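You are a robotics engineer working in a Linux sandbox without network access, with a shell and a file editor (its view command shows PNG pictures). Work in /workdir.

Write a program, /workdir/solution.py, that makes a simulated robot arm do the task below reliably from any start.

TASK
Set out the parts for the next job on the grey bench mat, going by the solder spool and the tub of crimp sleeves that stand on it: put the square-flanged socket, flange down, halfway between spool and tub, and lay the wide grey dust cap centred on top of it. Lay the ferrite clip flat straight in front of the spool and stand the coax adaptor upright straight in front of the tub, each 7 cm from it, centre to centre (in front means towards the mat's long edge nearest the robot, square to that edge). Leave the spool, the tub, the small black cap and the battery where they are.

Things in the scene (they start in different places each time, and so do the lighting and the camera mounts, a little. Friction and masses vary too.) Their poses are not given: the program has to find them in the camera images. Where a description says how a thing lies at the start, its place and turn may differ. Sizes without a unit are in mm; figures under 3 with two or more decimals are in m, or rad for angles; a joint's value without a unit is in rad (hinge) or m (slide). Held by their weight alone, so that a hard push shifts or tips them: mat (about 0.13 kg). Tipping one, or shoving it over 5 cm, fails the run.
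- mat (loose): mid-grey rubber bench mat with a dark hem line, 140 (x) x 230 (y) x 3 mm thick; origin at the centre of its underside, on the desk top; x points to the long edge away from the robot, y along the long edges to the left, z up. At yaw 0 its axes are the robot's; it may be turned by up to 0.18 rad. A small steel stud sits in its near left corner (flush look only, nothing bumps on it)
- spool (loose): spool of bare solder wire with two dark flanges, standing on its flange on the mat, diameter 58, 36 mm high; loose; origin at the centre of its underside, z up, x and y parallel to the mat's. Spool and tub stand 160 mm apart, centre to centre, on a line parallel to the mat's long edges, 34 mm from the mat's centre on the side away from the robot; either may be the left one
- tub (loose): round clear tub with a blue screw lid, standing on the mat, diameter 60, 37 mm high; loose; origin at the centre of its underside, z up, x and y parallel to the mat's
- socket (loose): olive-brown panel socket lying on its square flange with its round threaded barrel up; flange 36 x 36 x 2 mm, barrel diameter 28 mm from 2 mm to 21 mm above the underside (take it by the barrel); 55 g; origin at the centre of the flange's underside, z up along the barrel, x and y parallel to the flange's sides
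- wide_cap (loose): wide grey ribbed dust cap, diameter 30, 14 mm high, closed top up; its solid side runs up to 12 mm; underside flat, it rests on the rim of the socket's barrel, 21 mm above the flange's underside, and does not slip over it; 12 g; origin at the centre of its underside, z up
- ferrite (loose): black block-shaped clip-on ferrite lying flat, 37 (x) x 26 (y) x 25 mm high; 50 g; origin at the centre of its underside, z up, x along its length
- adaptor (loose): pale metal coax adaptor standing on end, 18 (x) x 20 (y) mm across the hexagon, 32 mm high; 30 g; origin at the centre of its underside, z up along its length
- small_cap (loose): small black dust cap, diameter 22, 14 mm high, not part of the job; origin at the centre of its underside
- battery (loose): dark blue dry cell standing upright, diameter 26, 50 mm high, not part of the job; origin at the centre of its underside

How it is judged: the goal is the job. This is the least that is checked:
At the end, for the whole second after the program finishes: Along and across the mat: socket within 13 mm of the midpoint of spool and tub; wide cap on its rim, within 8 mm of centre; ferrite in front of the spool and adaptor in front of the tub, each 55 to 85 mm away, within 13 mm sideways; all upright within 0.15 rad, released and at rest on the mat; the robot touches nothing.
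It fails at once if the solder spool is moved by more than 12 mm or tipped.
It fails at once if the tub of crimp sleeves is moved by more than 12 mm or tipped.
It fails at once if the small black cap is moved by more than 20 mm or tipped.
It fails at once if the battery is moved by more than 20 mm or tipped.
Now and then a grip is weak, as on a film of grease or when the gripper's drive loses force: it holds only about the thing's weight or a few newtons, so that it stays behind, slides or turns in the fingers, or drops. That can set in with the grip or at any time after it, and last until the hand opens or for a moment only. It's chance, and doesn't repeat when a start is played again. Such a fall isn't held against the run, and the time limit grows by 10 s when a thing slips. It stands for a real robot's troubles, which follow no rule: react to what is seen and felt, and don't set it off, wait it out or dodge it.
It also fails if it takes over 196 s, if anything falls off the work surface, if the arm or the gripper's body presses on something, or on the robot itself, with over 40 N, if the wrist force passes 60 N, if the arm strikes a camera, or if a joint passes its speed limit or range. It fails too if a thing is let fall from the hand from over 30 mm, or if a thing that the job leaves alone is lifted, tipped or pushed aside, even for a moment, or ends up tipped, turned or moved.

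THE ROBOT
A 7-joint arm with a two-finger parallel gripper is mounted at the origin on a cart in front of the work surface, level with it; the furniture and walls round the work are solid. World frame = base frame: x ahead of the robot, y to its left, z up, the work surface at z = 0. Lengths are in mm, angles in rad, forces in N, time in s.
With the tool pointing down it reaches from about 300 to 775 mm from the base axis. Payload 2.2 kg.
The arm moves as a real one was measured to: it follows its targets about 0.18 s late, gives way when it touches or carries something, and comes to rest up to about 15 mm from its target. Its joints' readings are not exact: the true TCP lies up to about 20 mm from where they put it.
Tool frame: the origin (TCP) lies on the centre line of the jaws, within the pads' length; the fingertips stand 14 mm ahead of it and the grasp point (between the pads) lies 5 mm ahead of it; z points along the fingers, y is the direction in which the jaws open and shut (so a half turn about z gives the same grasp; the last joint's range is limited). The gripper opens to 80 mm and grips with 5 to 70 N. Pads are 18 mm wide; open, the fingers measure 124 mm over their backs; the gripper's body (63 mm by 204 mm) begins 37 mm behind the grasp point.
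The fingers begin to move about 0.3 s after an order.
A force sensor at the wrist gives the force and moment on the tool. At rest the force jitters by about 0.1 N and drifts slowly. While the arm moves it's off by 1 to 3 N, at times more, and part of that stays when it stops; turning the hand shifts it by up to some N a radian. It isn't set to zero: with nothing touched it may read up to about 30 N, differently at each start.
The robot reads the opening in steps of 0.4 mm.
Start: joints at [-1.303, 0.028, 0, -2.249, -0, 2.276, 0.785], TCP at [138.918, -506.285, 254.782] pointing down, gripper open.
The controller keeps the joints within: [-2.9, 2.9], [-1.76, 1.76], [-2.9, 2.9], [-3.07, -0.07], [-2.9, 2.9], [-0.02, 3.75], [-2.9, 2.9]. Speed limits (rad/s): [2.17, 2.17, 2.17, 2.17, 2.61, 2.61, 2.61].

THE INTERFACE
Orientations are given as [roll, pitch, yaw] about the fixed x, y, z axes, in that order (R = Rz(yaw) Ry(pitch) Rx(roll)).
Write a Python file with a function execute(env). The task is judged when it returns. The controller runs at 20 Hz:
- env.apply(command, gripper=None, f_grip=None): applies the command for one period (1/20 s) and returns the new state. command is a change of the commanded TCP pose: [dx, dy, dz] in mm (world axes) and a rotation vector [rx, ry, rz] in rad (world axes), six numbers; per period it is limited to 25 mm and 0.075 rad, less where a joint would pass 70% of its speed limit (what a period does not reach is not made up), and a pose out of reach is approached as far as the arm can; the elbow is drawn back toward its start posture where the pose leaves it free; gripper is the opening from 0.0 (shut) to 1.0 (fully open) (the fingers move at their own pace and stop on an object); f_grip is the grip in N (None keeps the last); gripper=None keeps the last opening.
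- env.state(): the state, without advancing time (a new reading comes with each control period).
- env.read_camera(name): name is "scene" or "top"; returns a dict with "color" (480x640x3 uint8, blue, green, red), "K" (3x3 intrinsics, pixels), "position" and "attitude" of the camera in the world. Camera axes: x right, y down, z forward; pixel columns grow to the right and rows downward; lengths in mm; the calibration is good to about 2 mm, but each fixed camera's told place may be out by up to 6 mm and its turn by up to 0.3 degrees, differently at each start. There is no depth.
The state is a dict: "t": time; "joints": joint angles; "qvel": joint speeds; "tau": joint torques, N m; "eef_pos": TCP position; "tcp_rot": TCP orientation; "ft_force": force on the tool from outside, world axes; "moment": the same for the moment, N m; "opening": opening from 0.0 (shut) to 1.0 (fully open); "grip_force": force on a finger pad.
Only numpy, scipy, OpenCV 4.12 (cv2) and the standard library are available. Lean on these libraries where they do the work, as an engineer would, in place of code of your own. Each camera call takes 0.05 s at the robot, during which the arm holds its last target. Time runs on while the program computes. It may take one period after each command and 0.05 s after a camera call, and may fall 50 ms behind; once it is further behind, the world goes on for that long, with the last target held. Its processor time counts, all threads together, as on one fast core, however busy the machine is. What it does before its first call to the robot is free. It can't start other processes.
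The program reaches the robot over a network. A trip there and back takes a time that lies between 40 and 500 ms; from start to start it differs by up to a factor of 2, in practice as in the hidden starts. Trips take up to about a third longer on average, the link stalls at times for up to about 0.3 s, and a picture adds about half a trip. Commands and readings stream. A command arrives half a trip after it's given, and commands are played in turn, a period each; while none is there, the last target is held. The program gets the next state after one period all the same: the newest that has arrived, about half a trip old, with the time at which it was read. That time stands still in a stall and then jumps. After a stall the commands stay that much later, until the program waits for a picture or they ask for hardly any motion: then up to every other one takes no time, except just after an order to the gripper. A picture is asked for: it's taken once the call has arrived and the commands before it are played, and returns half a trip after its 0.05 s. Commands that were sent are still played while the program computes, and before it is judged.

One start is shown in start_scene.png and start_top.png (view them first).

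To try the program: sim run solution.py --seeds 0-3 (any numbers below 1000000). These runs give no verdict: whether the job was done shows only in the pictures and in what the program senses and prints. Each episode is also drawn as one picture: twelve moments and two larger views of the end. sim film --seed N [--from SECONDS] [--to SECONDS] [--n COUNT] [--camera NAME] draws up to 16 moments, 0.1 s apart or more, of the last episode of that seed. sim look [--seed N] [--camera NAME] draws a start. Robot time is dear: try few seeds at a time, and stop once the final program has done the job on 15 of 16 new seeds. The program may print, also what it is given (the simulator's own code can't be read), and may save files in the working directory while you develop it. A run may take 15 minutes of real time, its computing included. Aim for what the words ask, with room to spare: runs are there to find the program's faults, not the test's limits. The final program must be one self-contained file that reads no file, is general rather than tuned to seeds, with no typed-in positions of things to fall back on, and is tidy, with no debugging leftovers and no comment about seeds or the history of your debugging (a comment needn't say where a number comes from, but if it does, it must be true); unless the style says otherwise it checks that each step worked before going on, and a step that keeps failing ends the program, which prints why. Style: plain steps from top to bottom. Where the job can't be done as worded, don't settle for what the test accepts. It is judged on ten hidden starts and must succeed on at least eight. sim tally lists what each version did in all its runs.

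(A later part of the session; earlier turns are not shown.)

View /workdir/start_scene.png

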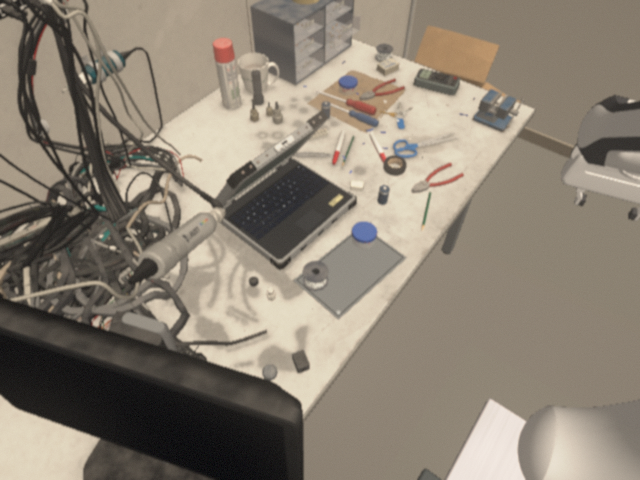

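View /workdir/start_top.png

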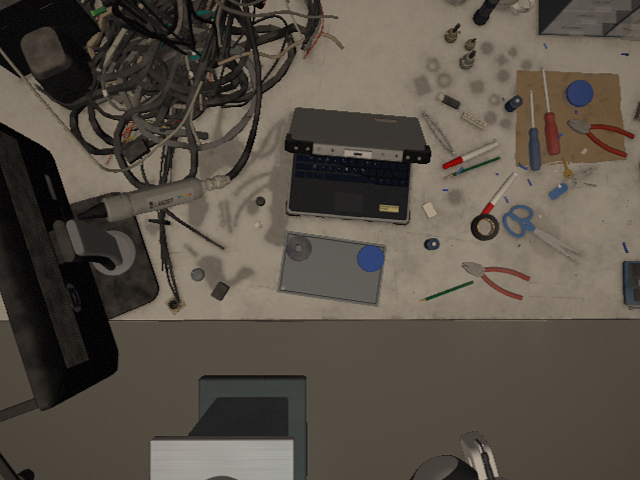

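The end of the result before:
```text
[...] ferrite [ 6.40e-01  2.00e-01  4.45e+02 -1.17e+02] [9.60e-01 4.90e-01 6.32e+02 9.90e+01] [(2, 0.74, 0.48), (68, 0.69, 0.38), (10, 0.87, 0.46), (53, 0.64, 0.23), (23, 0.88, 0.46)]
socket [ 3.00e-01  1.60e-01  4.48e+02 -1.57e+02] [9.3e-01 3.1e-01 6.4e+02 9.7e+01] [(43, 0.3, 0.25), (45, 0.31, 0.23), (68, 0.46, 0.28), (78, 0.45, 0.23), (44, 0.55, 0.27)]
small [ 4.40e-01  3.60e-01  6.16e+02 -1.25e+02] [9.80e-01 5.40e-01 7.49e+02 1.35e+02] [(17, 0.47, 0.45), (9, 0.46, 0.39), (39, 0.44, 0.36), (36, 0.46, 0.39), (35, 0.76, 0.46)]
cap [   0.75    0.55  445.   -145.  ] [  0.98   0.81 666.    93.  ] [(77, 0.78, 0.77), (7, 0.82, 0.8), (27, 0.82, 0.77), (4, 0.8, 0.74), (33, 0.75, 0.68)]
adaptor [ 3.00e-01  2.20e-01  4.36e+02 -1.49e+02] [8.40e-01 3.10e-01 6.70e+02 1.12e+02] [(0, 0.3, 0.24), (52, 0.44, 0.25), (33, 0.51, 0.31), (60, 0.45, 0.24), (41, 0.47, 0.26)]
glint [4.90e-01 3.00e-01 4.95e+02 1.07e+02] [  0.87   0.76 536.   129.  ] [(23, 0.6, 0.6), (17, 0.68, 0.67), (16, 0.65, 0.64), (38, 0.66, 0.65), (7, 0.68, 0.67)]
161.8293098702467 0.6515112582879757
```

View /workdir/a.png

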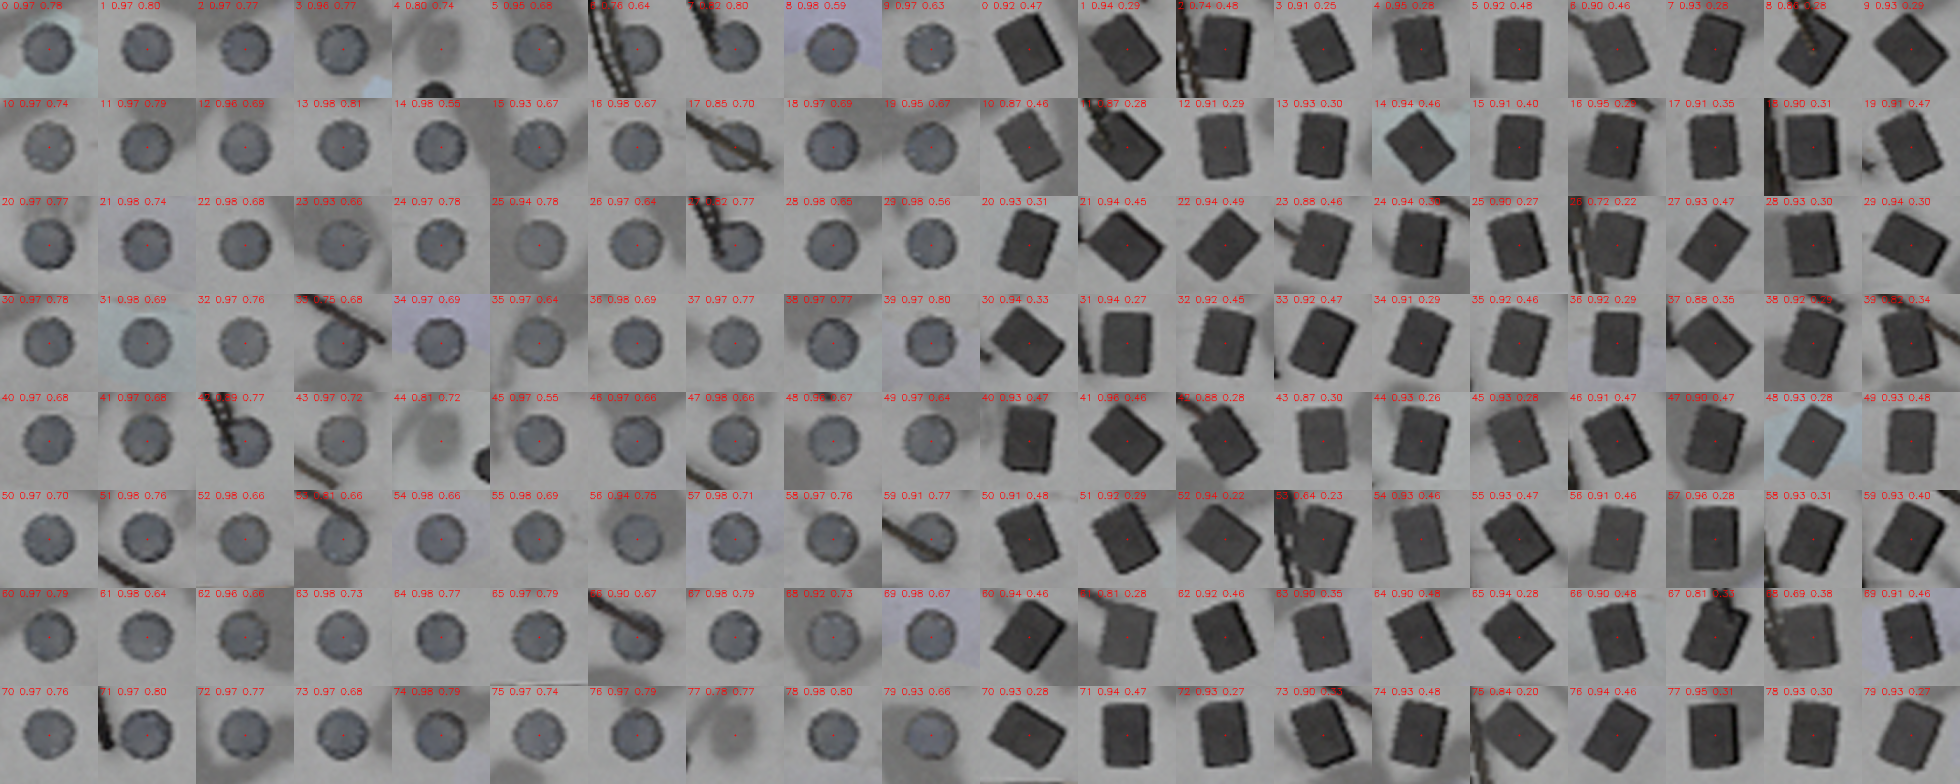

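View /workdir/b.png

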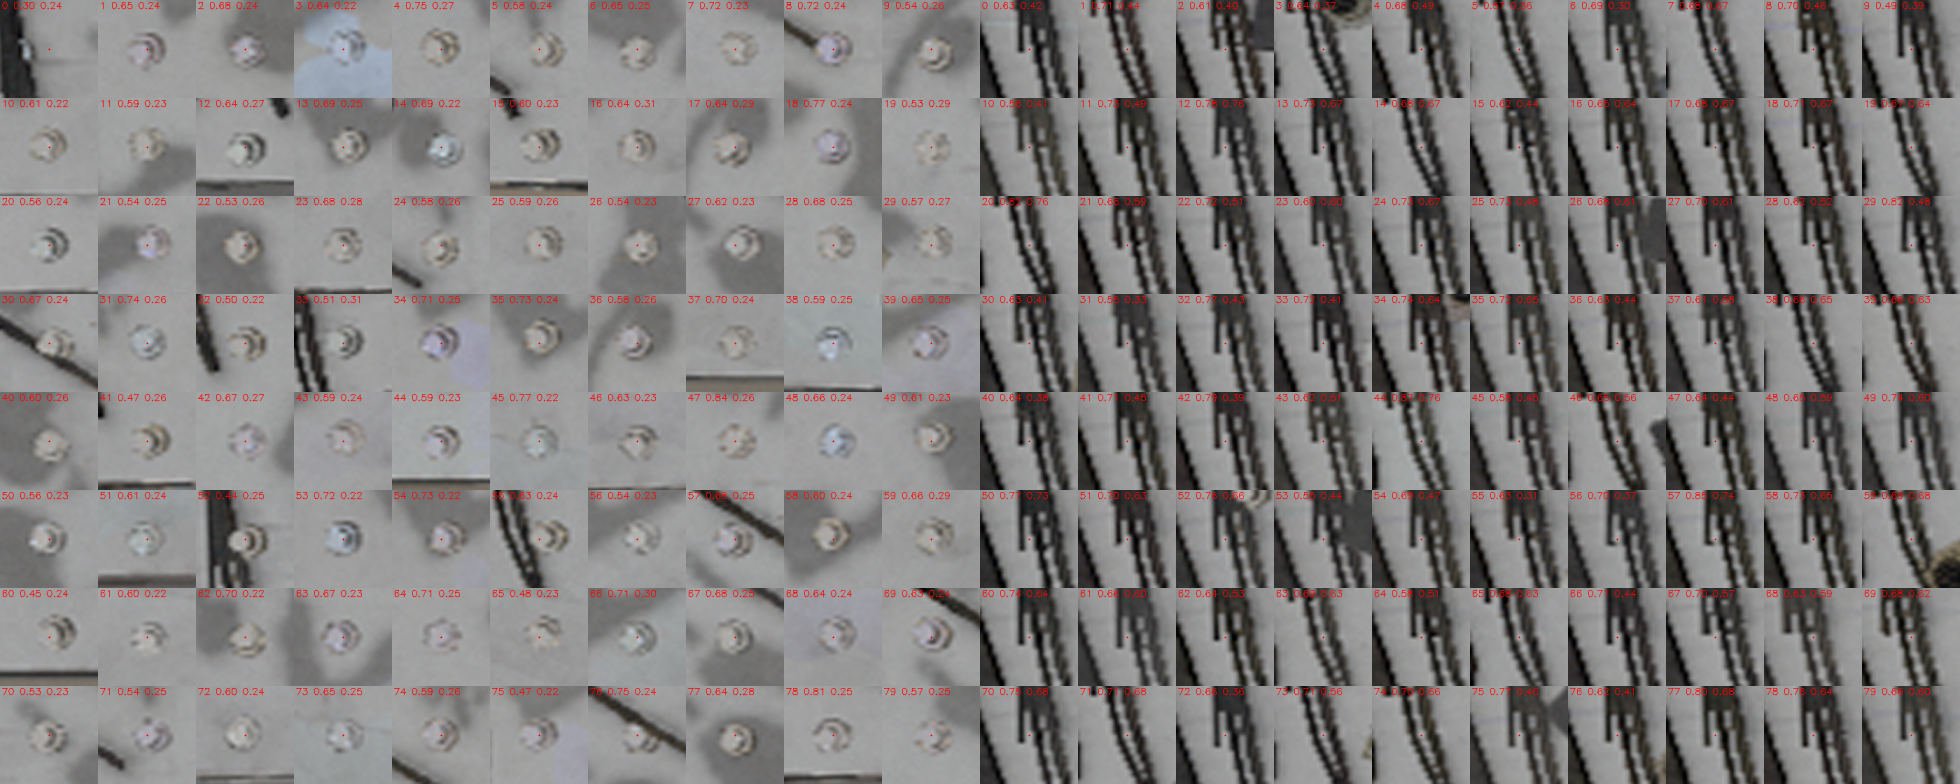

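```bash
cd /workdir; cat > solution.py <<'E'
"""Set out socket, dust cap, ferrite and adaptor on the bench mat.

1. Find the spool, the tub and the parts in the top camera.
2. Tie the arm's readings to that camera: show it the fingertips at two places and touch the desk.
3. For each part: pick it, carry it round spool and tub, lower it until it is felt to land,
   stand back and look. A part that is not in its place is taken again from where it is seen.

Lengths are in mm, angles in rad, forces in N. Places are as the top camera sees them.
"""
from collections import namedtuple

import cv2
import numpy as np
from scipy.ndimage import gaussian_filter1d
from scipy.spatial.transform import Rotation

cv2.setNumThreads(1)

# width: across the jaws; radius: of the footprint; hold: height of the grasp point;
# mark: height of what the camera finds it by; score: least match that counts as seen.
Kind = namedtuple("Kind", "width radius height hold mark score")
KINDS = {
    "socket": Kind(28, 25, 21, 15.5, 20, 0.35),
    "cap": Kind(30, 15, 14, 12, 9, 0.35),
    "ferrite": Kind(26, 23, 25, 16, 13, 0.5),
    "adaptor": Kind(19, 10, 32, 17, 19, 0.35),
    "small cap": Kind(22, 11, 14, None, 8, 0.6),
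    "spool": Kind(58, 29, 36, None, 33, 0.5),
    "tub": Kind(60, 30, 37, None, 36, 0.6),
}
FERRITE_LENGTH = 37
MAT_THICKNESS = 3
SPOOL_TO_TUB = 160
IN_FRONT = 70
TOLERANCE = {"socket": 5, "cap": 4, "ferrite": 6, "adaptor": 6}
TRIES = 4

PERIOD = 0.05
STROKE = 80
GRIP = 25
JAW_ROOM = 26       # how much wider than a part the jaws open
TCP_TO_GRASP = 5
PAD = 9             # half the pads' width, and from the grasp point to the fingertips
TRAVEL_Z = 72       # grasp point's height with the hand empty

Thing = namedtuple("Thing", "xy base yaw")
Grasp = namedtuple("Grasp", "yaw lean width")


class Failure(Exception):
    """The job cannot go on."""


def unit(angle):
    return np.array([np.cos(angle), np.sin(angle)])


def ramp(value, zero, one):
    return np.clip((value - zero) / (one - zero), 0, 1)


def dist(a, b):
    return np.linalg.norm(a - b, axis=-1)


def dist_to_segment(point, a, b):
    along = np.clip((point - a) @ (b - a) / max((b - a) @ (b - a), 1e-9), 0, 1)
    return dist(point, a + along * (b - a))


# ---------------------------------------------------------------- seeing

# The strip of desk that is searched, in cells of 1 mm; rows run along x, columns along y.
X, Y = np.mgrid[390:760, -520:170]
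GRID = np.dstack([X, Y]).astype(np.float32)
# The part of it that is neither beyond the desk's edge nor under the hanging soldering iron.
OPEN_DESK = (X > 422) & (Y < 130) & (X + 0.45 * np.maximum(Y + 30, 0) < 690)
KX, KY = np.mgrid[-36:37, -36:37]


def disc(radius):
    return ramp(np.hypot(KX, KY), radius + 0.5, radius - 0.5)


def ring(inner, outer):
    return disc(outer) - disc(inner)


def block(length, width, yaw):
    along, across = KX * np.cos(yaw) + KY * np.sin(yaw), KY * np.cos(yaw) - KX * np.sin(yaw)
    return np.clip((length + 1) / 2 - abs(along), 0, 1) * np.clip((width + 1) / 2 - abs(across), 0, 1)


def correlate(image, kernel):
    """Slide a centred kernel, less its empty border, over the image."""
    edge = min(np.argwhere(kernel).min(), np.argwhere(kernel[::-1, ::-1]).min())
    inner = slice(edge, len(kernel) - edge)
    return cv2.filter2D(image.astype(np.float32), -1, kernel[inner, inner])


def share(image, shape):
    """Mean of the image under the shape, for every place of the shape."""
    return correlate(image, shape / shape.sum())


def best_place(score):
    """Where the score is highest, to a fraction of a cell, and that score."""
    cell = np.unravel_index(score.argmax(), score.shape)
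    weight = np.maximum(score - 0.85 * score[cell], 0) * (dist(GRID, GRID[cell]) < 4) + 1e-12 * (score == score[cell])
    return np.tensordot(weight, GRID, 2) / weight.sum(), score[cell]


class View:
    """A picture from the top camera, redrawn on GRID at one height, relative to the desk's colour."""

    def __init__(self, shots, height=20, desk_colour=None):
        self.eye, self.height = np.array(shots[0]["position"]), height
        to_camera = Rotation.from_euler("xyz", shots[0]["attitude"]).as_matrix().T
        cell_to_ray = np.c_[[0, 1, 0], [1, 0, 0], np.r_[GRID[0, 0], height] - self.eye]
        picture = np.mean([shot["color"] for shot in shots], axis=0, dtype=np.float32)
        picture = cv2.warpPerspective(picture, shots[0]["K"] @ to_camera @ cell_to_ray, X.shape[::-1],
                                      flags=cv2.INTER_CUBIC | cv2.WARP_INVERSE_MAP)
        self.desk_colour = np.median(picture[OPEN_DESK & (Y > -150)], axis=0) if desk_colour is None else desk_colour
        self.colour = cv2.max(picture, 1) / self.desk_colour
        self.grey = self.colour.mean(axis=2)
        blue, green, red = cv2.split(cv2.GaussianBlur(self.colour, (0, 0), 1))
        self.blue = np.log(2 * blue / (green + red))
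        self.dark = ramp(self.grey, 0.62, 0.5)
        self.slope = np.gradient(cv2.GaussianBlur(self.grey, (0, 0), 0.8))
        brush = cv2.getStructuringElement(cv2.MORPH_ELLIPSE, (7, 7))
        self.lines = ramp(cv2.morphologyEx(self.grey, cv2.MORPH_BLACKHAT, brush), 0.02, 0.1)

    def at_height(self, xy, z):
        """The place at height z that is drawn at xy."""
        return self.eye[:2] + (xy - self.eye[:2]) * (self.eye[2] - z) / (self.eye[2] - self.height)

    def outline(self, shape, contrast):
        """How much of the shape's outline has an edge under it, darker inside (-1 to 1)."""
        size = np.maximum(np.hypot(*self.slope), contrast)
        normal = np.gradient(-shape)
        return sum(correlate(s / size, n) for s, n in zip(self.slope, normal)) / np.hypot(*normal).sum()

    def dark_block(self, length, width, yaw):
        return self.outline(block(length, width, yaw), 0.05) * share(self.dark, block(length - 3, width - 3, yaw)) ** 2

    def match(self, name, yaw=0):
        """How well each cell passes for the centre of the named thing standing upright."""
        if name == "tub":
            lid = ramp(self.blue, 0.3, 0.6)
            return share(lid, disc(30.5)) - share(lid, ring(31, 35))
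        if name == "spool":
            return self.outline(disc(29.5), 0.02)
        if name == "ferrite":
            return self.dark_block(37.5, 28, yaw)
        if name == "small cap":
            return self.outline(disc(11), 0.05) * share(self.dark, disc(10)) * (1 - share(self.dark, ring(14, 18)))
        if name == "socket":
            core = self.outline(disc(10), 0.04) * ramp(share(self.grey, disc(8)), 0.7, 0.55)
            flange = ramp(self.grey, 1.0, 0.88) * ramp(self.grey, 0.3, 0.45)
            olive_or_threaded = np.maximum(ramp(self.blue, -0.04, -0.15), self.lines)
            return core * ramp(share(flange * olive_or_threaded, ring(13, 18)), 0.05, 0.45)
        cable = cv2.dilate(ramp(self.grey, 0.5, 0.42), np.ones((4, 4)))

        def lines_beside_cables(shape):
            return share(self.lines * (1 - cable), shape) / np.maximum(share(1 - cable, shape), 0.4)

        if name == "cap":
            top = ramp(self.grey, 0.4, 0.55) * ramp(self.grey, 1.0, 0.9)
            rim_or_tint = share(self.lines, ring(12, 15)) + share(top * ramp(self.blue, 0.03, 0.12), disc(13))
            return self.outline(disc(15), 0.04) * ramp(share(top, disc(13)), 0, 0.5) * ramp(rim_or_tint, 0, 0.6)
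        rim = lines_beside_cables(ring(6, 11)) - lines_beside_cables(ring(14, 19))
        pale_top = np.maximum(-self.outline(disc(7), 0.04), 0)
        return (rim + 0.4 * pale_top) * ramp(share(self.grey, disc(6)), 0.75, 0.95)

    def find(self, name, where):
        """Drawn place and yaw of the named thing within the mask `where`, or None."""
        def best_of(yaws):
            scores = [self.match(name, yaw) * where for yaw in yaws]
            index = np.argmax([score.max() for score in scores])
            return scores[index], yaws[index]

        score, yaw = best_of(np.arange(0, np.pi, np.pi / 12) if name == "ferrite" else [0])
        if name == "ferrite":
            score, yaw = best_of(yaw + np.linspace(-0.1, 0.1, 5))
        xy, value = best_place(score)
        return (xy, yaw) if value > KINDS[name].score else None

    def changed_since(self, other):
        """Mask of the cells on and around whatever differs from the other view."""
        change = cv2.GaussianBlur(abs(self.colour - other.colour).max(axis=2), (0, 0), 2)
        return cv2.dilate((change > 0.07).astype(np.uint8), disc(9).astype(np.uint8)[26:47, 26:47]) > 0


class Bench:
    """Where the mat and the things are."""

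    def __init__(self, view):
        self.first = view
        self.things = {}
        tub = self.sight(view, "tub", OPEN_DESK, MAT_THICKNESS)
        beside_tub = (abs(dist(GRID, tub) - SPOOL_TO_TUB) < 8) & (abs(X - tub[0]) < 40)
        self.sight(view, "spool", beside_tub, MAT_THICKNESS)
        spool, tub = self.things["spool"].xy, self.things["tub"].xy
        self.middle = (spool + tub) / 2
        self.left = (spool - tub) / dist(spool, tub) * np.sign(spool[1] - tub[1])
        self.back = np.array([self.left[1], -self.left[0]])
        self.yaw = np.arctan2(self.back[1], self.back[0])

        unclaimed = (GRID - self.middle) @ self.left > 125
        for name in ("ferrite", "socket", "cap", "adaptor"):
            unclaimed &= dist(GRID, self.sight(view, name, unclaimed & OPEN_DESK, 0)) > 30
        small_cap = view.find("small cap", unclaimed)
        if small_cap:
            self.things["small cap"] = Thing(view.at_height(small_cap[0], KINDS["small cap"].mark), 0, 0)
        self.start = dict(self.things)

    def sight(self, view, name, where, base=None):
        """Note the thing's place from the view; return where it is drawn there."""
        found = view.find(name, where)
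        if not found:
            raise Failure(f"the {name} is not to be seen standing upright")
        drawn, yaw = found
        if base is None:
            base = self.support(name, view.at_height(drawn, KINDS[name].mark))
        self.things[name] = Thing(view.at_height(drawn, base + KINDS[name].mark), base, yaw)
        return drawn

    def support(self, name, xy):
        """Height of what the named part would stand on at xy."""
        socket = self.things["socket"]
        if name == "cap" and dist(xy, socket.xy) < 15:
            return socket.base + KINDS["socket"].height
        from_centre = xy - (self.middle - 34 * self.back)
        return MAT_THICKNESS if abs(from_centre @ self.back) < 70 and abs(from_centre @ self.left) < 115 else 0

    def others(self, name):
        return [(thing, KINDS[other]) for other, thing in self.things.items() if other != name]

    def target(self, name):
        if name == "socket":
            return self.middle
        if name == "cap":
            return self.things["socket"].xy
        return self.things["spool" if name == "ferrite" else "tub"].xy - IN_FRONT * self.back

    def miss(self, name):
        return dist(self.things[name].xy, self.target(name))

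    def update(self, view, name):
        """Find a part again: it is where it started, or where the picture has changed."""
        where = view.changed_since(self.first) | (dist(GRID, self.start[name].xy) < 10)
        for other, thing in self.things.items():
            if other != name and {name, other} != {"cap", "socket"}:
                where &= dist(GRID, thing.xy) > KINDS[other].width / 2 + 6
        self.sight(view, name, where & OPEN_DESK)

    def bare_spot(self):
        """A spot of bare desk among the parts, clear of them and of anything dark."""
        room = cv2.distanceTransform((self.first.grey > 0.55).astype(np.uint8), cv2.DIST_L2, 5)
        for thing, kind in self.others(None):
            room = np.minimum(room, dist(GRID, thing.xy) - kind.radius)
        room = np.minimum(room, 45) - 0.03 * dist(GRID, self.things["cap"].xy)
        room[(X < 460) | (X > 590) | (Y > 20) | ((GRID - self.middle) @ self.left < 150)] = -np.inf
        return GRID[np.unravel_index(room.argmax(), room.shape)].astype(float)


# ---------------------------------------------------------------- moving

def attitude(yaw, lean=0):
    """Hand pointing down, then tipped about the jaws' axis so that the wrist goes against `yaw`."""
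    return Rotation.from_euler("xyz", [np.pi, -lean, yaw])


class Arm:
    """Moves the grasp point. The arm sticks and lags, so fine moves steer by its readings."""

    def __init__(self, env):
        self.env = env
        self.state = env.state()
        self.scale, self.shift, self.z_shift = 1 + 0j, 0j, 0.0
        self.goal = self.pose()

    def step(self, change=np.zeros(6), **gripper):
        """One period; tell whether a new reading came."""
        before, self.state = self.state["t"], self.env.apply(change, **gripper)
        return self.state["t"] > before

    def wait(self, seconds):
        for _ in range(round(seconds / PERIOD)):
            self.step()

    def pose(self):
        """Grasp point and attitude by the readings."""
        turn = Rotation.from_euler("xyz", self.state["tcp_rot"])
        return self.state["eef_pos"] + turn.apply([0, 0, TCP_TO_GRASP]), turn

    def to_readings(self, point):
        xy = self.scale * complex(*point[:2]) + self.shift
        return np.array([xy.real, xy.imag, point[2] + self.z_shift])

    def position(self):
        """The grasp point as the camera would place it."""
        point = self.pose()[0]
        xy = (complex(*point[:2]) - self.shift) / self.scale
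        return np.array([xy.real, xy.imag, point[2] - self.z_shift])

    def opening(self):
        return self.state["opening"] * STROKE

    def move(self, points, turn=None, speed=250, abort=lambda: False):
        """Sweep through the points with rounded corners; return False if `abort` cut it short."""
        start, start_turn = self.goal
        turn = start_turn if turn is None else turn
        corners = np.array([start - start_turn.apply([0, 0, TCP_TO_GRASP])]
                           + [self.to_readings(p) - turn.apply([0, 0, TCP_TO_GRASP]) for p in points])
        twist = (turn * start_turn.inv()).as_rotvec()
        run = np.r_[0, np.cumsum(dist(corners[1:], corners[:-1]) + 1e-6)]
        periods = int(max(run[-1] / speed, np.linalg.norm(twist) / 0.9) / PERIOD) + 2
        progress = np.pad(np.linspace(0, 1, periods), 4, "edge")
        path = np.c_[np.transpose([np.interp(progress * run[-1], run, c) for c in corners.T]), np.outer(progress, twist)]
        path = gaussian_filter1d(path, 2, axis=0, mode="nearest", truncate=2)
        for before, after in zip(path, path[1:]):
            self.step(after - before)
            turn = Rotation.from_rotvec(after[3:]) * start_turn
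            self.goal = after[:3] + turn.apply([0, 0, TCP_TO_GRASP]), turn
            if abort():
                return False
        return True

    def rest(self):
        """Wait until the arm has caught up and stands still."""
        self.wait(0.4)
        for _ in range(30):
            if self.step() and np.abs(self.state["qvel"]).max() < 0.03:
                break

    def descend(self, point, speed, force):
        """Steer onto the vertical through the point and down to it; return True if stopped by a touch."""
        self.rest()
        goal, turn = self.to_readings(point), self.goal[1]
        readings = []
        for _ in range(4):
            self.step()
            readings.append(self.state["ft_force"][2])
        free, pressed, change = np.mean(readings), 0, np.zeros(6)
        for _ in range(round(9 / PERIOD)):
            fresh, change = self.step(change), np.zeros(6)
            if not fresh:
                continue
            now, now_turn = self.pose()
            error = np.r_[goal - now, (turn * now_turn.inv()).as_rotvec()]
            aside = np.hypot(*error[:2])
            pressed = pressed + 1 if self.state["ft_force"][2] - free > force else 0
            if pressed == 2 or (aside < 2 and abs(error[2]) < 1.5):
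                break
            change = 1.2 * PERIOD * error
            change[2] = np.clip(change[2], -speed * PERIOD * ramp(aside, 8, 4), speed * PERIOD)
        self.goal = self.pose()[0], turn
        return pressed == 2

    def ease_off(self):
        """Take back the push that was under way when a touch was felt."""
        for _ in range(2):
            self.step(np.array([0, 0, 3, 0, 0, 0.0]))

    def jaws(self, width, wait=True):
        before = self.opening()
        self.step(gripper=width / STROKE, f_grip=GRIP)
        history = []
        for _ in range(50 if wait and abs(width - before) > 2 else 0):
            if self.step():
                history.append(self.opening())
            if len(history) > 3 and abs(history[-1] - before) > 2 and np.ptp(history[-4:]) < 0.5:
                break


# ---------------------------------------------------------------- steps of the job

def look(arm, count=1, **how):
    view = View([arm.env.read_camera("top") for _ in range(count)], **how)
    arm.step()
    return view


def sight_fingertips(arm, bench, xy):
    """Lean the shut hand over xy until the camera sees its black pads; return reading, view and drawn place."""
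    for lean, swing in ((0.8, 0.8), (0.9, 0.5), (0.9, 1.0)):
        yaw = np.arctan2(xy[1], xy[0]) + swing
        arm.move([np.r_[xy, 90]], attitude(yaw, lean))
        arm.rest()
        view = look(arm, height=90, desk_colour=bench.first.desk_colour)
        reading = arm.pose()[0]
        pads = view.dark_block(2 * PAD * (np.cos(lean) + np.sin(lean)) - 2, 15, yaw)
        drawn, score = best_place(pads * (dist(GRID, reading[:2]) < 35))
        if score > 0.5:
            return reading, view, drawn
    raise Failure("the camera does not find the fingertips")


def calibrate(arm, bench):
    """Fit the readings to the camera (shift, turn and scale on the desk) and to the desk's height."""
    def fit(sightings):
        seen = [complex(*view.at_height(drawn, reading[2] - arm.z_shift)) for reading, view, drawn in sightings]
        read = [complex(*reading[:2]) for reading, _, _ in sightings]
        arm.scale, arm.shift = np.polyfit(seen, read, 1)
        if abs(arm.scale - 1) > 0.06:
            raise Failure("the two sightings of the fingertips disagree")

    spot = bench.bare_spot()
    arm.jaws(0, wait=False)
    sightings = [sight_fingertips(arm, bench, xy) for xy in (bench.middle - 45 * bench.back, spot)]
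    fit(sightings)
    arm.move([np.r_[spot, 55]], attitude(0.8))
    if not arm.descend(np.r_[spot, PAD - 30], speed=22, force=3):
        raise Failure("the fingertips do not find the desk")
    touch = arm.pose()[0][2]
    arm.ease_off()
    arm.z_shift = touch - PAD
    fit(sightings)
    arm.move([np.r_[spot, TRAVEL_Z]])


def choose_grasp(bench, name):
    """The turn and lean of the hand that keep best clear of other things and of the furniture."""
    part = bench.things[name]
    if name == "ferrite":
        ways = [(part.yaw, KINDS[name].width), (part.yaw + np.pi / 2, FERRITE_LENGTH)]
        ways = [((yaw + 0.7) % np.pi - 0.7, width) for yaw, width in ways]
    else:
        ways = [(yaw, KINDS[name].width) for yaw in np.arange(-0.7, 2.4, 0.1)]

    def cost(grasp):
        jaw_axis = unit(grasp.yaw + np.pi / 2)
        wrist = part.xy - 210 * np.sin(grasp.lean) * unit(grasp.yaw)
        past_monitor = max(0, wrist[1] - 0.08 * wrist[0])
        past_iron = max(0, wrist[0] + 0.33 * wrist[1] - 590)
        total = past_monitor + 0.5 * past_iron + 25 * grasp.lean + 2 * abs(grasp.yaw - 0.8) + 0.3 * grasp.width
        fingers, body = jaw_axis * ((grasp.width + JAW_ROOM) / 2 + 10), jaw_axis * 80
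        for other, kind in bench.others(name):
            if dist(other.xy, part.xy) < 15:
                continue
            total += 3 * max(0, kind.radius + 24 - dist_to_segment(other.xy, part.xy - fingers, part.xy + fingers))
            if other.base + kind.height > 34:
                total += 0.3 * max(0, kind.radius + 38 - dist_to_segment(other.xy, part.xy - body, part.xy + body))
        return total

    return min((Grasp(yaw, lean, width) for yaw, width in ways for lean in (0, 0.15, 0.3)), key=cost)


def hold_height(name, grasp):
    return KINDS[name].hold + 0.7 * PAD * np.sin(grasp.lean)


def holding(arm, grasp):
    return abs(arm.opening() - grasp.width) < 4


def pick(arm, bench, name, grasp):
    """Close the jaws on the part; return how far it sits from the pads' middle, or None if not held."""
    part = bench.things[name]
    z = part.base + hold_height(name, grasp)
    arm.jaws(grasp.width + JAW_ROOM, wait=False)
    arm.move([np.r_[part.xy, TRAVEL_Z]], attitude(grasp.yaw, grasp.lean))
    arm.move([np.r_[part.xy, part.base + KINDS[name].height + 22]])
    if arm.descend(np.r_[part.xy, z], speed=35, force=5):
        arm.ease_off()
        if arm.position()[2] > z + 5:
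            print(f"{name}: the fingers met something on the way down")
            return None
    arm.jaws(0)
    if not holding(arm, grasp):
        print(f"{name}: the jaws stopped at {arm.opening():.0f} mm, not {grasp.width}")
        return None
    return (part.xy - arm.position()[:2]) @ unit(grasp.yaw)


def carry(arm, bench, name, grasp, xy, yaw):
    """Bring the part above xy along the front of the mat, no higher than needed; return whether it is still held."""
    start = arm.position()[:2]
    lane = bench.middle - (IN_FRONT + 8) * bench.back
    route = [start]
    if (start - lane) @ bench.left > 150:
        route.append(lane + 150 * bench.left)
    if dist(start, xy) > 30:
        route.append(lane + ((xy - lane) @ bench.left) * bench.left)
    route.append(xy)

    clear = bench.support(name, xy)
    for other, kind in bench.others(name):
        if min(dist_to_segment(other.xy, a, b) for a, b in zip(route, route[1:])) < kind.radius + 40:
            clear = max(clear, other.base + kind.height)
    z = clear + 20 + hold_height(name, grasp)

    def lost():
        return not holding(arm, grasp)

    arm.move([np.r_[start, z + 5]], speed=80)
    arm.rest()
    return not lost() and arm.move([np.r_[p, z] for p in route[1:]], attitude(yaw, grasp.lean), 180, abort=lost)


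def transfer(arm, bench, name):
    """One try at bringing the part to its place. The jaws are open afterwards."""
    grasp = choose_grasp(bench, name)
    offset = pick(arm, bench, name, grasp)
    if offset is not None:
        # Between spool and tub the jaws open to front and back; in front of them, to the sides.
        yaw = bench.yaw + (np.pi / 2 if name in ("socket", "cap") else 0)
        xy = bench.target(name) - offset * unit(yaw)
        if carry(arm, bench, name, grasp, xy, yaw):
            z = bench.support(name, bench.target(name)) + hold_height(name, grasp)
            if arm.descend(np.r_[xy, z - 9], speed=20, force=2.5):
                arm.ease_off()
        else:
            print(f"{name}: slipped from the fingers")
    arm.jaws(grasp.width + JAW_ROOM)


def stand_back(arm):
    """Rise and draw the hand back over the desk's edge, out of the camera's way."""
    x, y, z = arm.position()
    arm.move([np.r_[x, y, max(z, TRAVEL_Z) + 5]], speed=120)
    arm.move([np.r_[385, min(y, -120), TRAVEL_Z]], attitude(0.1))
    arm.rest()


def set_out(env):
    arm = Arm(env)
    bench = Bench(look(arm, count=2))
    calibrate(arm, bench)

    # The far end of the mat's front is filled before the near one, so that nothing is carried over a set part.
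    front = sorted(("ferrite", "adaptor"), key=lambda name: bench.target(name)[1])
    for name in ["socket", "cap", *front]:
        for _ in range(TRIES):
            transfer(arm, bench, name)
            stand_back(arm)
            bench.update(look(arm, desk_colour=bench.first.desk_colour), name)
            print(f"{name}: {bench.miss(name):.1f} mm from its place at {arm.state['t']:.0f} s")
            if bench.miss(name) < TOLERANCE[name]:
                break
        else:
            raise Failure(f"the {name} is not in its place after {TRIES} tries")


def execute(env):
    try:
        set_out(env)
        print("Done: all four parts are seen in their places.")
    except Failure as why:
        print(f"Stopped: {why}.")
E
cat > p3.py <<'E'
import pickle,time,solution as S,numpy as np,cv2
A=pickle.load(open('all.pkl','rb'))
rec={};out={}
of=S.best_place
def bp(s):
    p,v=of(s);global last;last=(v,(s*(S.dist(S.GRID,p)>20)).max(),p);return p,v
S.best_place=bp
ofind=S.View.find
def find(self,n,w):
    r=ofind(self,n,w);rec.setdefault(n,[]).append((i,*last[:2]));p=last[2]
    im=cv2.getRectSubPix(self.colour.astype('f4'),(57,57),(p[1]+520,p[0]-390))[::-1,::-1]
    im=cv2.resize(np.clip(im*150,0,255).astype(np.uint8),(100,100),interpolation=cv2.INTER_CUBIC);cv2.circle(im,(50,50),1,(0,0,255),-1);cv2.putText(im,str(i),(2,12),0,.45,(0,0,255),1);out.setdefault(n,[]).append(im)
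    return r
S.View.find=find
for i,d in enumerate(A):
    t=time.process_time()
    try:
        b=S.Bench(S.View(d['top'][:2]));t=time.process_time()-t
        if i%8==3:print(i,round(t,2),b.bare_spot(),[(n,b.things[n].xy.round().tolist(),np.round(S.choose_grasp(b,n),2).tolist()) for n in S.TOLERANCE])
    except S.Failure as e: print(i,e)
for n,r in rec.items():
    r=np.array(r);print(n,'min',r[:,1].min().round(2),'max2',r[:,2].max().round(2),r[np.argsort(r[:,1]-r[:,2])[:5]].round(2).tolist())
g=lambda L:np.vstack([np.hstack((L+[L[0]*0]*80)[j:j+10]) for j in range(0,80,10)])
cv2.imwrite('a.png',np.hstack([g(out['cap']),g(out['small cap'])]))
E
python3 p3.py
```

View /workdir/a.png

```text
0 the adaptor is not to be seen standing upright
3 3.07 [522. -99.] [('socket', [532.0, 97.0], [1.2, 0.3, 28.0]), ('cap', [486.0, 8.0], [0.8, 0.0, 30.0]), ('ferrite', [572.0, -51.0], [0.42, 0.0, 26.0]), ('adaptor', [483.0, -60.0], [0.8, 0.0, 19.0])]
11 3.29 [464. -40.] [('socket', [567.0, 64.0], [0.8, 0.15, 28.0]), ('cap', [476.0, 19.0], [1.1, 0.0, 30.0]), ('ferrite', [455.0, 83.0], [2.31, 0.3, 37.0]), ('adaptor', [531.0, -41.0], [0.8, 0.0, 19.0])]
19 3.08 [475. -91.] [('socket', [493.0, 39.0], [0.8, 0.0, 28.0]), ('cap', [482.0, -31.0], [0.8, 0.0, 30.0]), ('ferrite', [586.0, -31.0], [0.42, 0.0, 26.0]), ('adaptor', [540.0, -128.0], [1.2, 0.0, 19.0])]
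27 2.95 [460.  20.] [('socket', [496.0, -156.0], [-0.0, 0.0, 28.0]), ('cap', [459.0, 85.0], [1.0, 0.3, 30.0]), ('ferrite', [446.0, -91.0], [-0.62, 0.0, 26.0]), ('adaptor', [550.0, 33.0], [0.8, 0.0, 19.0])]
35 2.86 [536. -37.] [('socket', [578.0, -94.0], [0.8, 0.0, 28.0]), ('cap', [651.0, -53.0], [0.8, 0.3, 30.0]), ('ferrite', [490.0, 62.0], [1.31, 0.15, 37.0]), ('adaptor', [485.0, 3.0], [0.9, 0.0, 19.0])]
43 2.87 [546. -47.] [('socket', [490.0, -92.0], [1.4, 0.0, 28.0]), ('cap', [600.0, -12.0], [0.8, 0.0, 30.0]), ('ferrite', [598.0, -92.0], [1.67, 0.0, 37.0]), ('adaptor', [458.0, -37.0], [1.4, 0.0, 19.0])]
51 2.49 [590. -53.] [('socket', [503.0, -28.0], [1.7, 0.0, 28.0]), ('cap', [618.0, 16.0], [0.4, 0.15, 30.0]), ('ferrite', [464.0, 16.0], [2.09, 0.0, 37.0]), ('adaptor', [438.0, -56.0], [0.8, 0.0, 19.0])]
59 2.61 [526. -15.] [('socket', [477.0, 84.0], [1.0, 0.3, 28.0]), ('cap', [585.0, -2.0], [0.8, 0.0, 30.0]), ('ferrite', [592.0, 88.0], [1.1, 0.3, 37.0]), ('adaptor', [455.0, -49.0], [0.8, 0.0, 19.0])]
67 2.67 [505.  -1.] [('socket', [556.0, -94.0], [1.2, 0.0, 28.0]), ('cap', [457.0, -36.0], [0.8, 0.0, 30.0]), ('ferrite', [447.0, 100.0], [1.21, 0.3, 37.0]), ('adaptor', [560.0, 28.0], [0.8, 0.0, 19.0])]
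75 2.78 [494. -44.] [('socket', [448.0, 54.0], [1.1, 0.15, 28.0]), ('cap', [546.0, -74.0], [1.0, 0.0, 30.0]), ('ferrite', [540.0, 87.0], [0.84, 0.3, 26.0]), ('adaptor', [464.0, 4.0], [1.6, 0.0, 19.0])]
tub min 0.88 max2 0.23 [[79.0, 0.88, 0.22], [35.0, 0.88, 0.21], [32.0, 0.9, 0.22], [25.0, 0.9, 0.22], [26.0, 0.9, 0.22]]
spool min 0.71 max2 0.36 [[31.0, 0.78, 0.3], [42.0, 0.79, 0.29], [56.0, 0.86, 0.36], [0.0, 0.8, 0.28], [61.0, 0.71, 0.19]]
ferrite min 0.64 max2 0.48 [[2.0, 0.78, 0.47], [68.0, 0.7, 0.32], [49.0, 0.93, 0.48], [5.0, 0.93, 0.46], [53.0, 0.64, 0.17]]
socket min 0.79 max2 0.32 [[17.0, 0.95, 0.32], [74.0, 0.96, 0.32], [30.0, 0.96, 0.32], [10.0, 0.94, 0.27], [6.0, 0.94, 0.27]]
cap min 0.45 max2 0.37 [[44.0, 0.45, 0.27], [6.0, 0.76, 0.3], [33.0, 0.74, 0.26], [77.0, 0.76, 0.27], [4.0, 0.74, 0.22]]
adaptor min 0.32 max2 0.3 [[0.0, 0.32, 0.23], [33.0, 0.49, 0.3], [52.0, 0.44, 0.24], [41.0, 0.46, 0.25], [60.0, 0.46, 0.23]]
small cap min 0.44 max2 0.53 [[17.0, 0.47, 0.45], [52.0, 0.45, 0.41], [39.0, 0.44, 0.36], [9.0, 0.46, 0.38], [44.0, 0.45, 0.37]]
```

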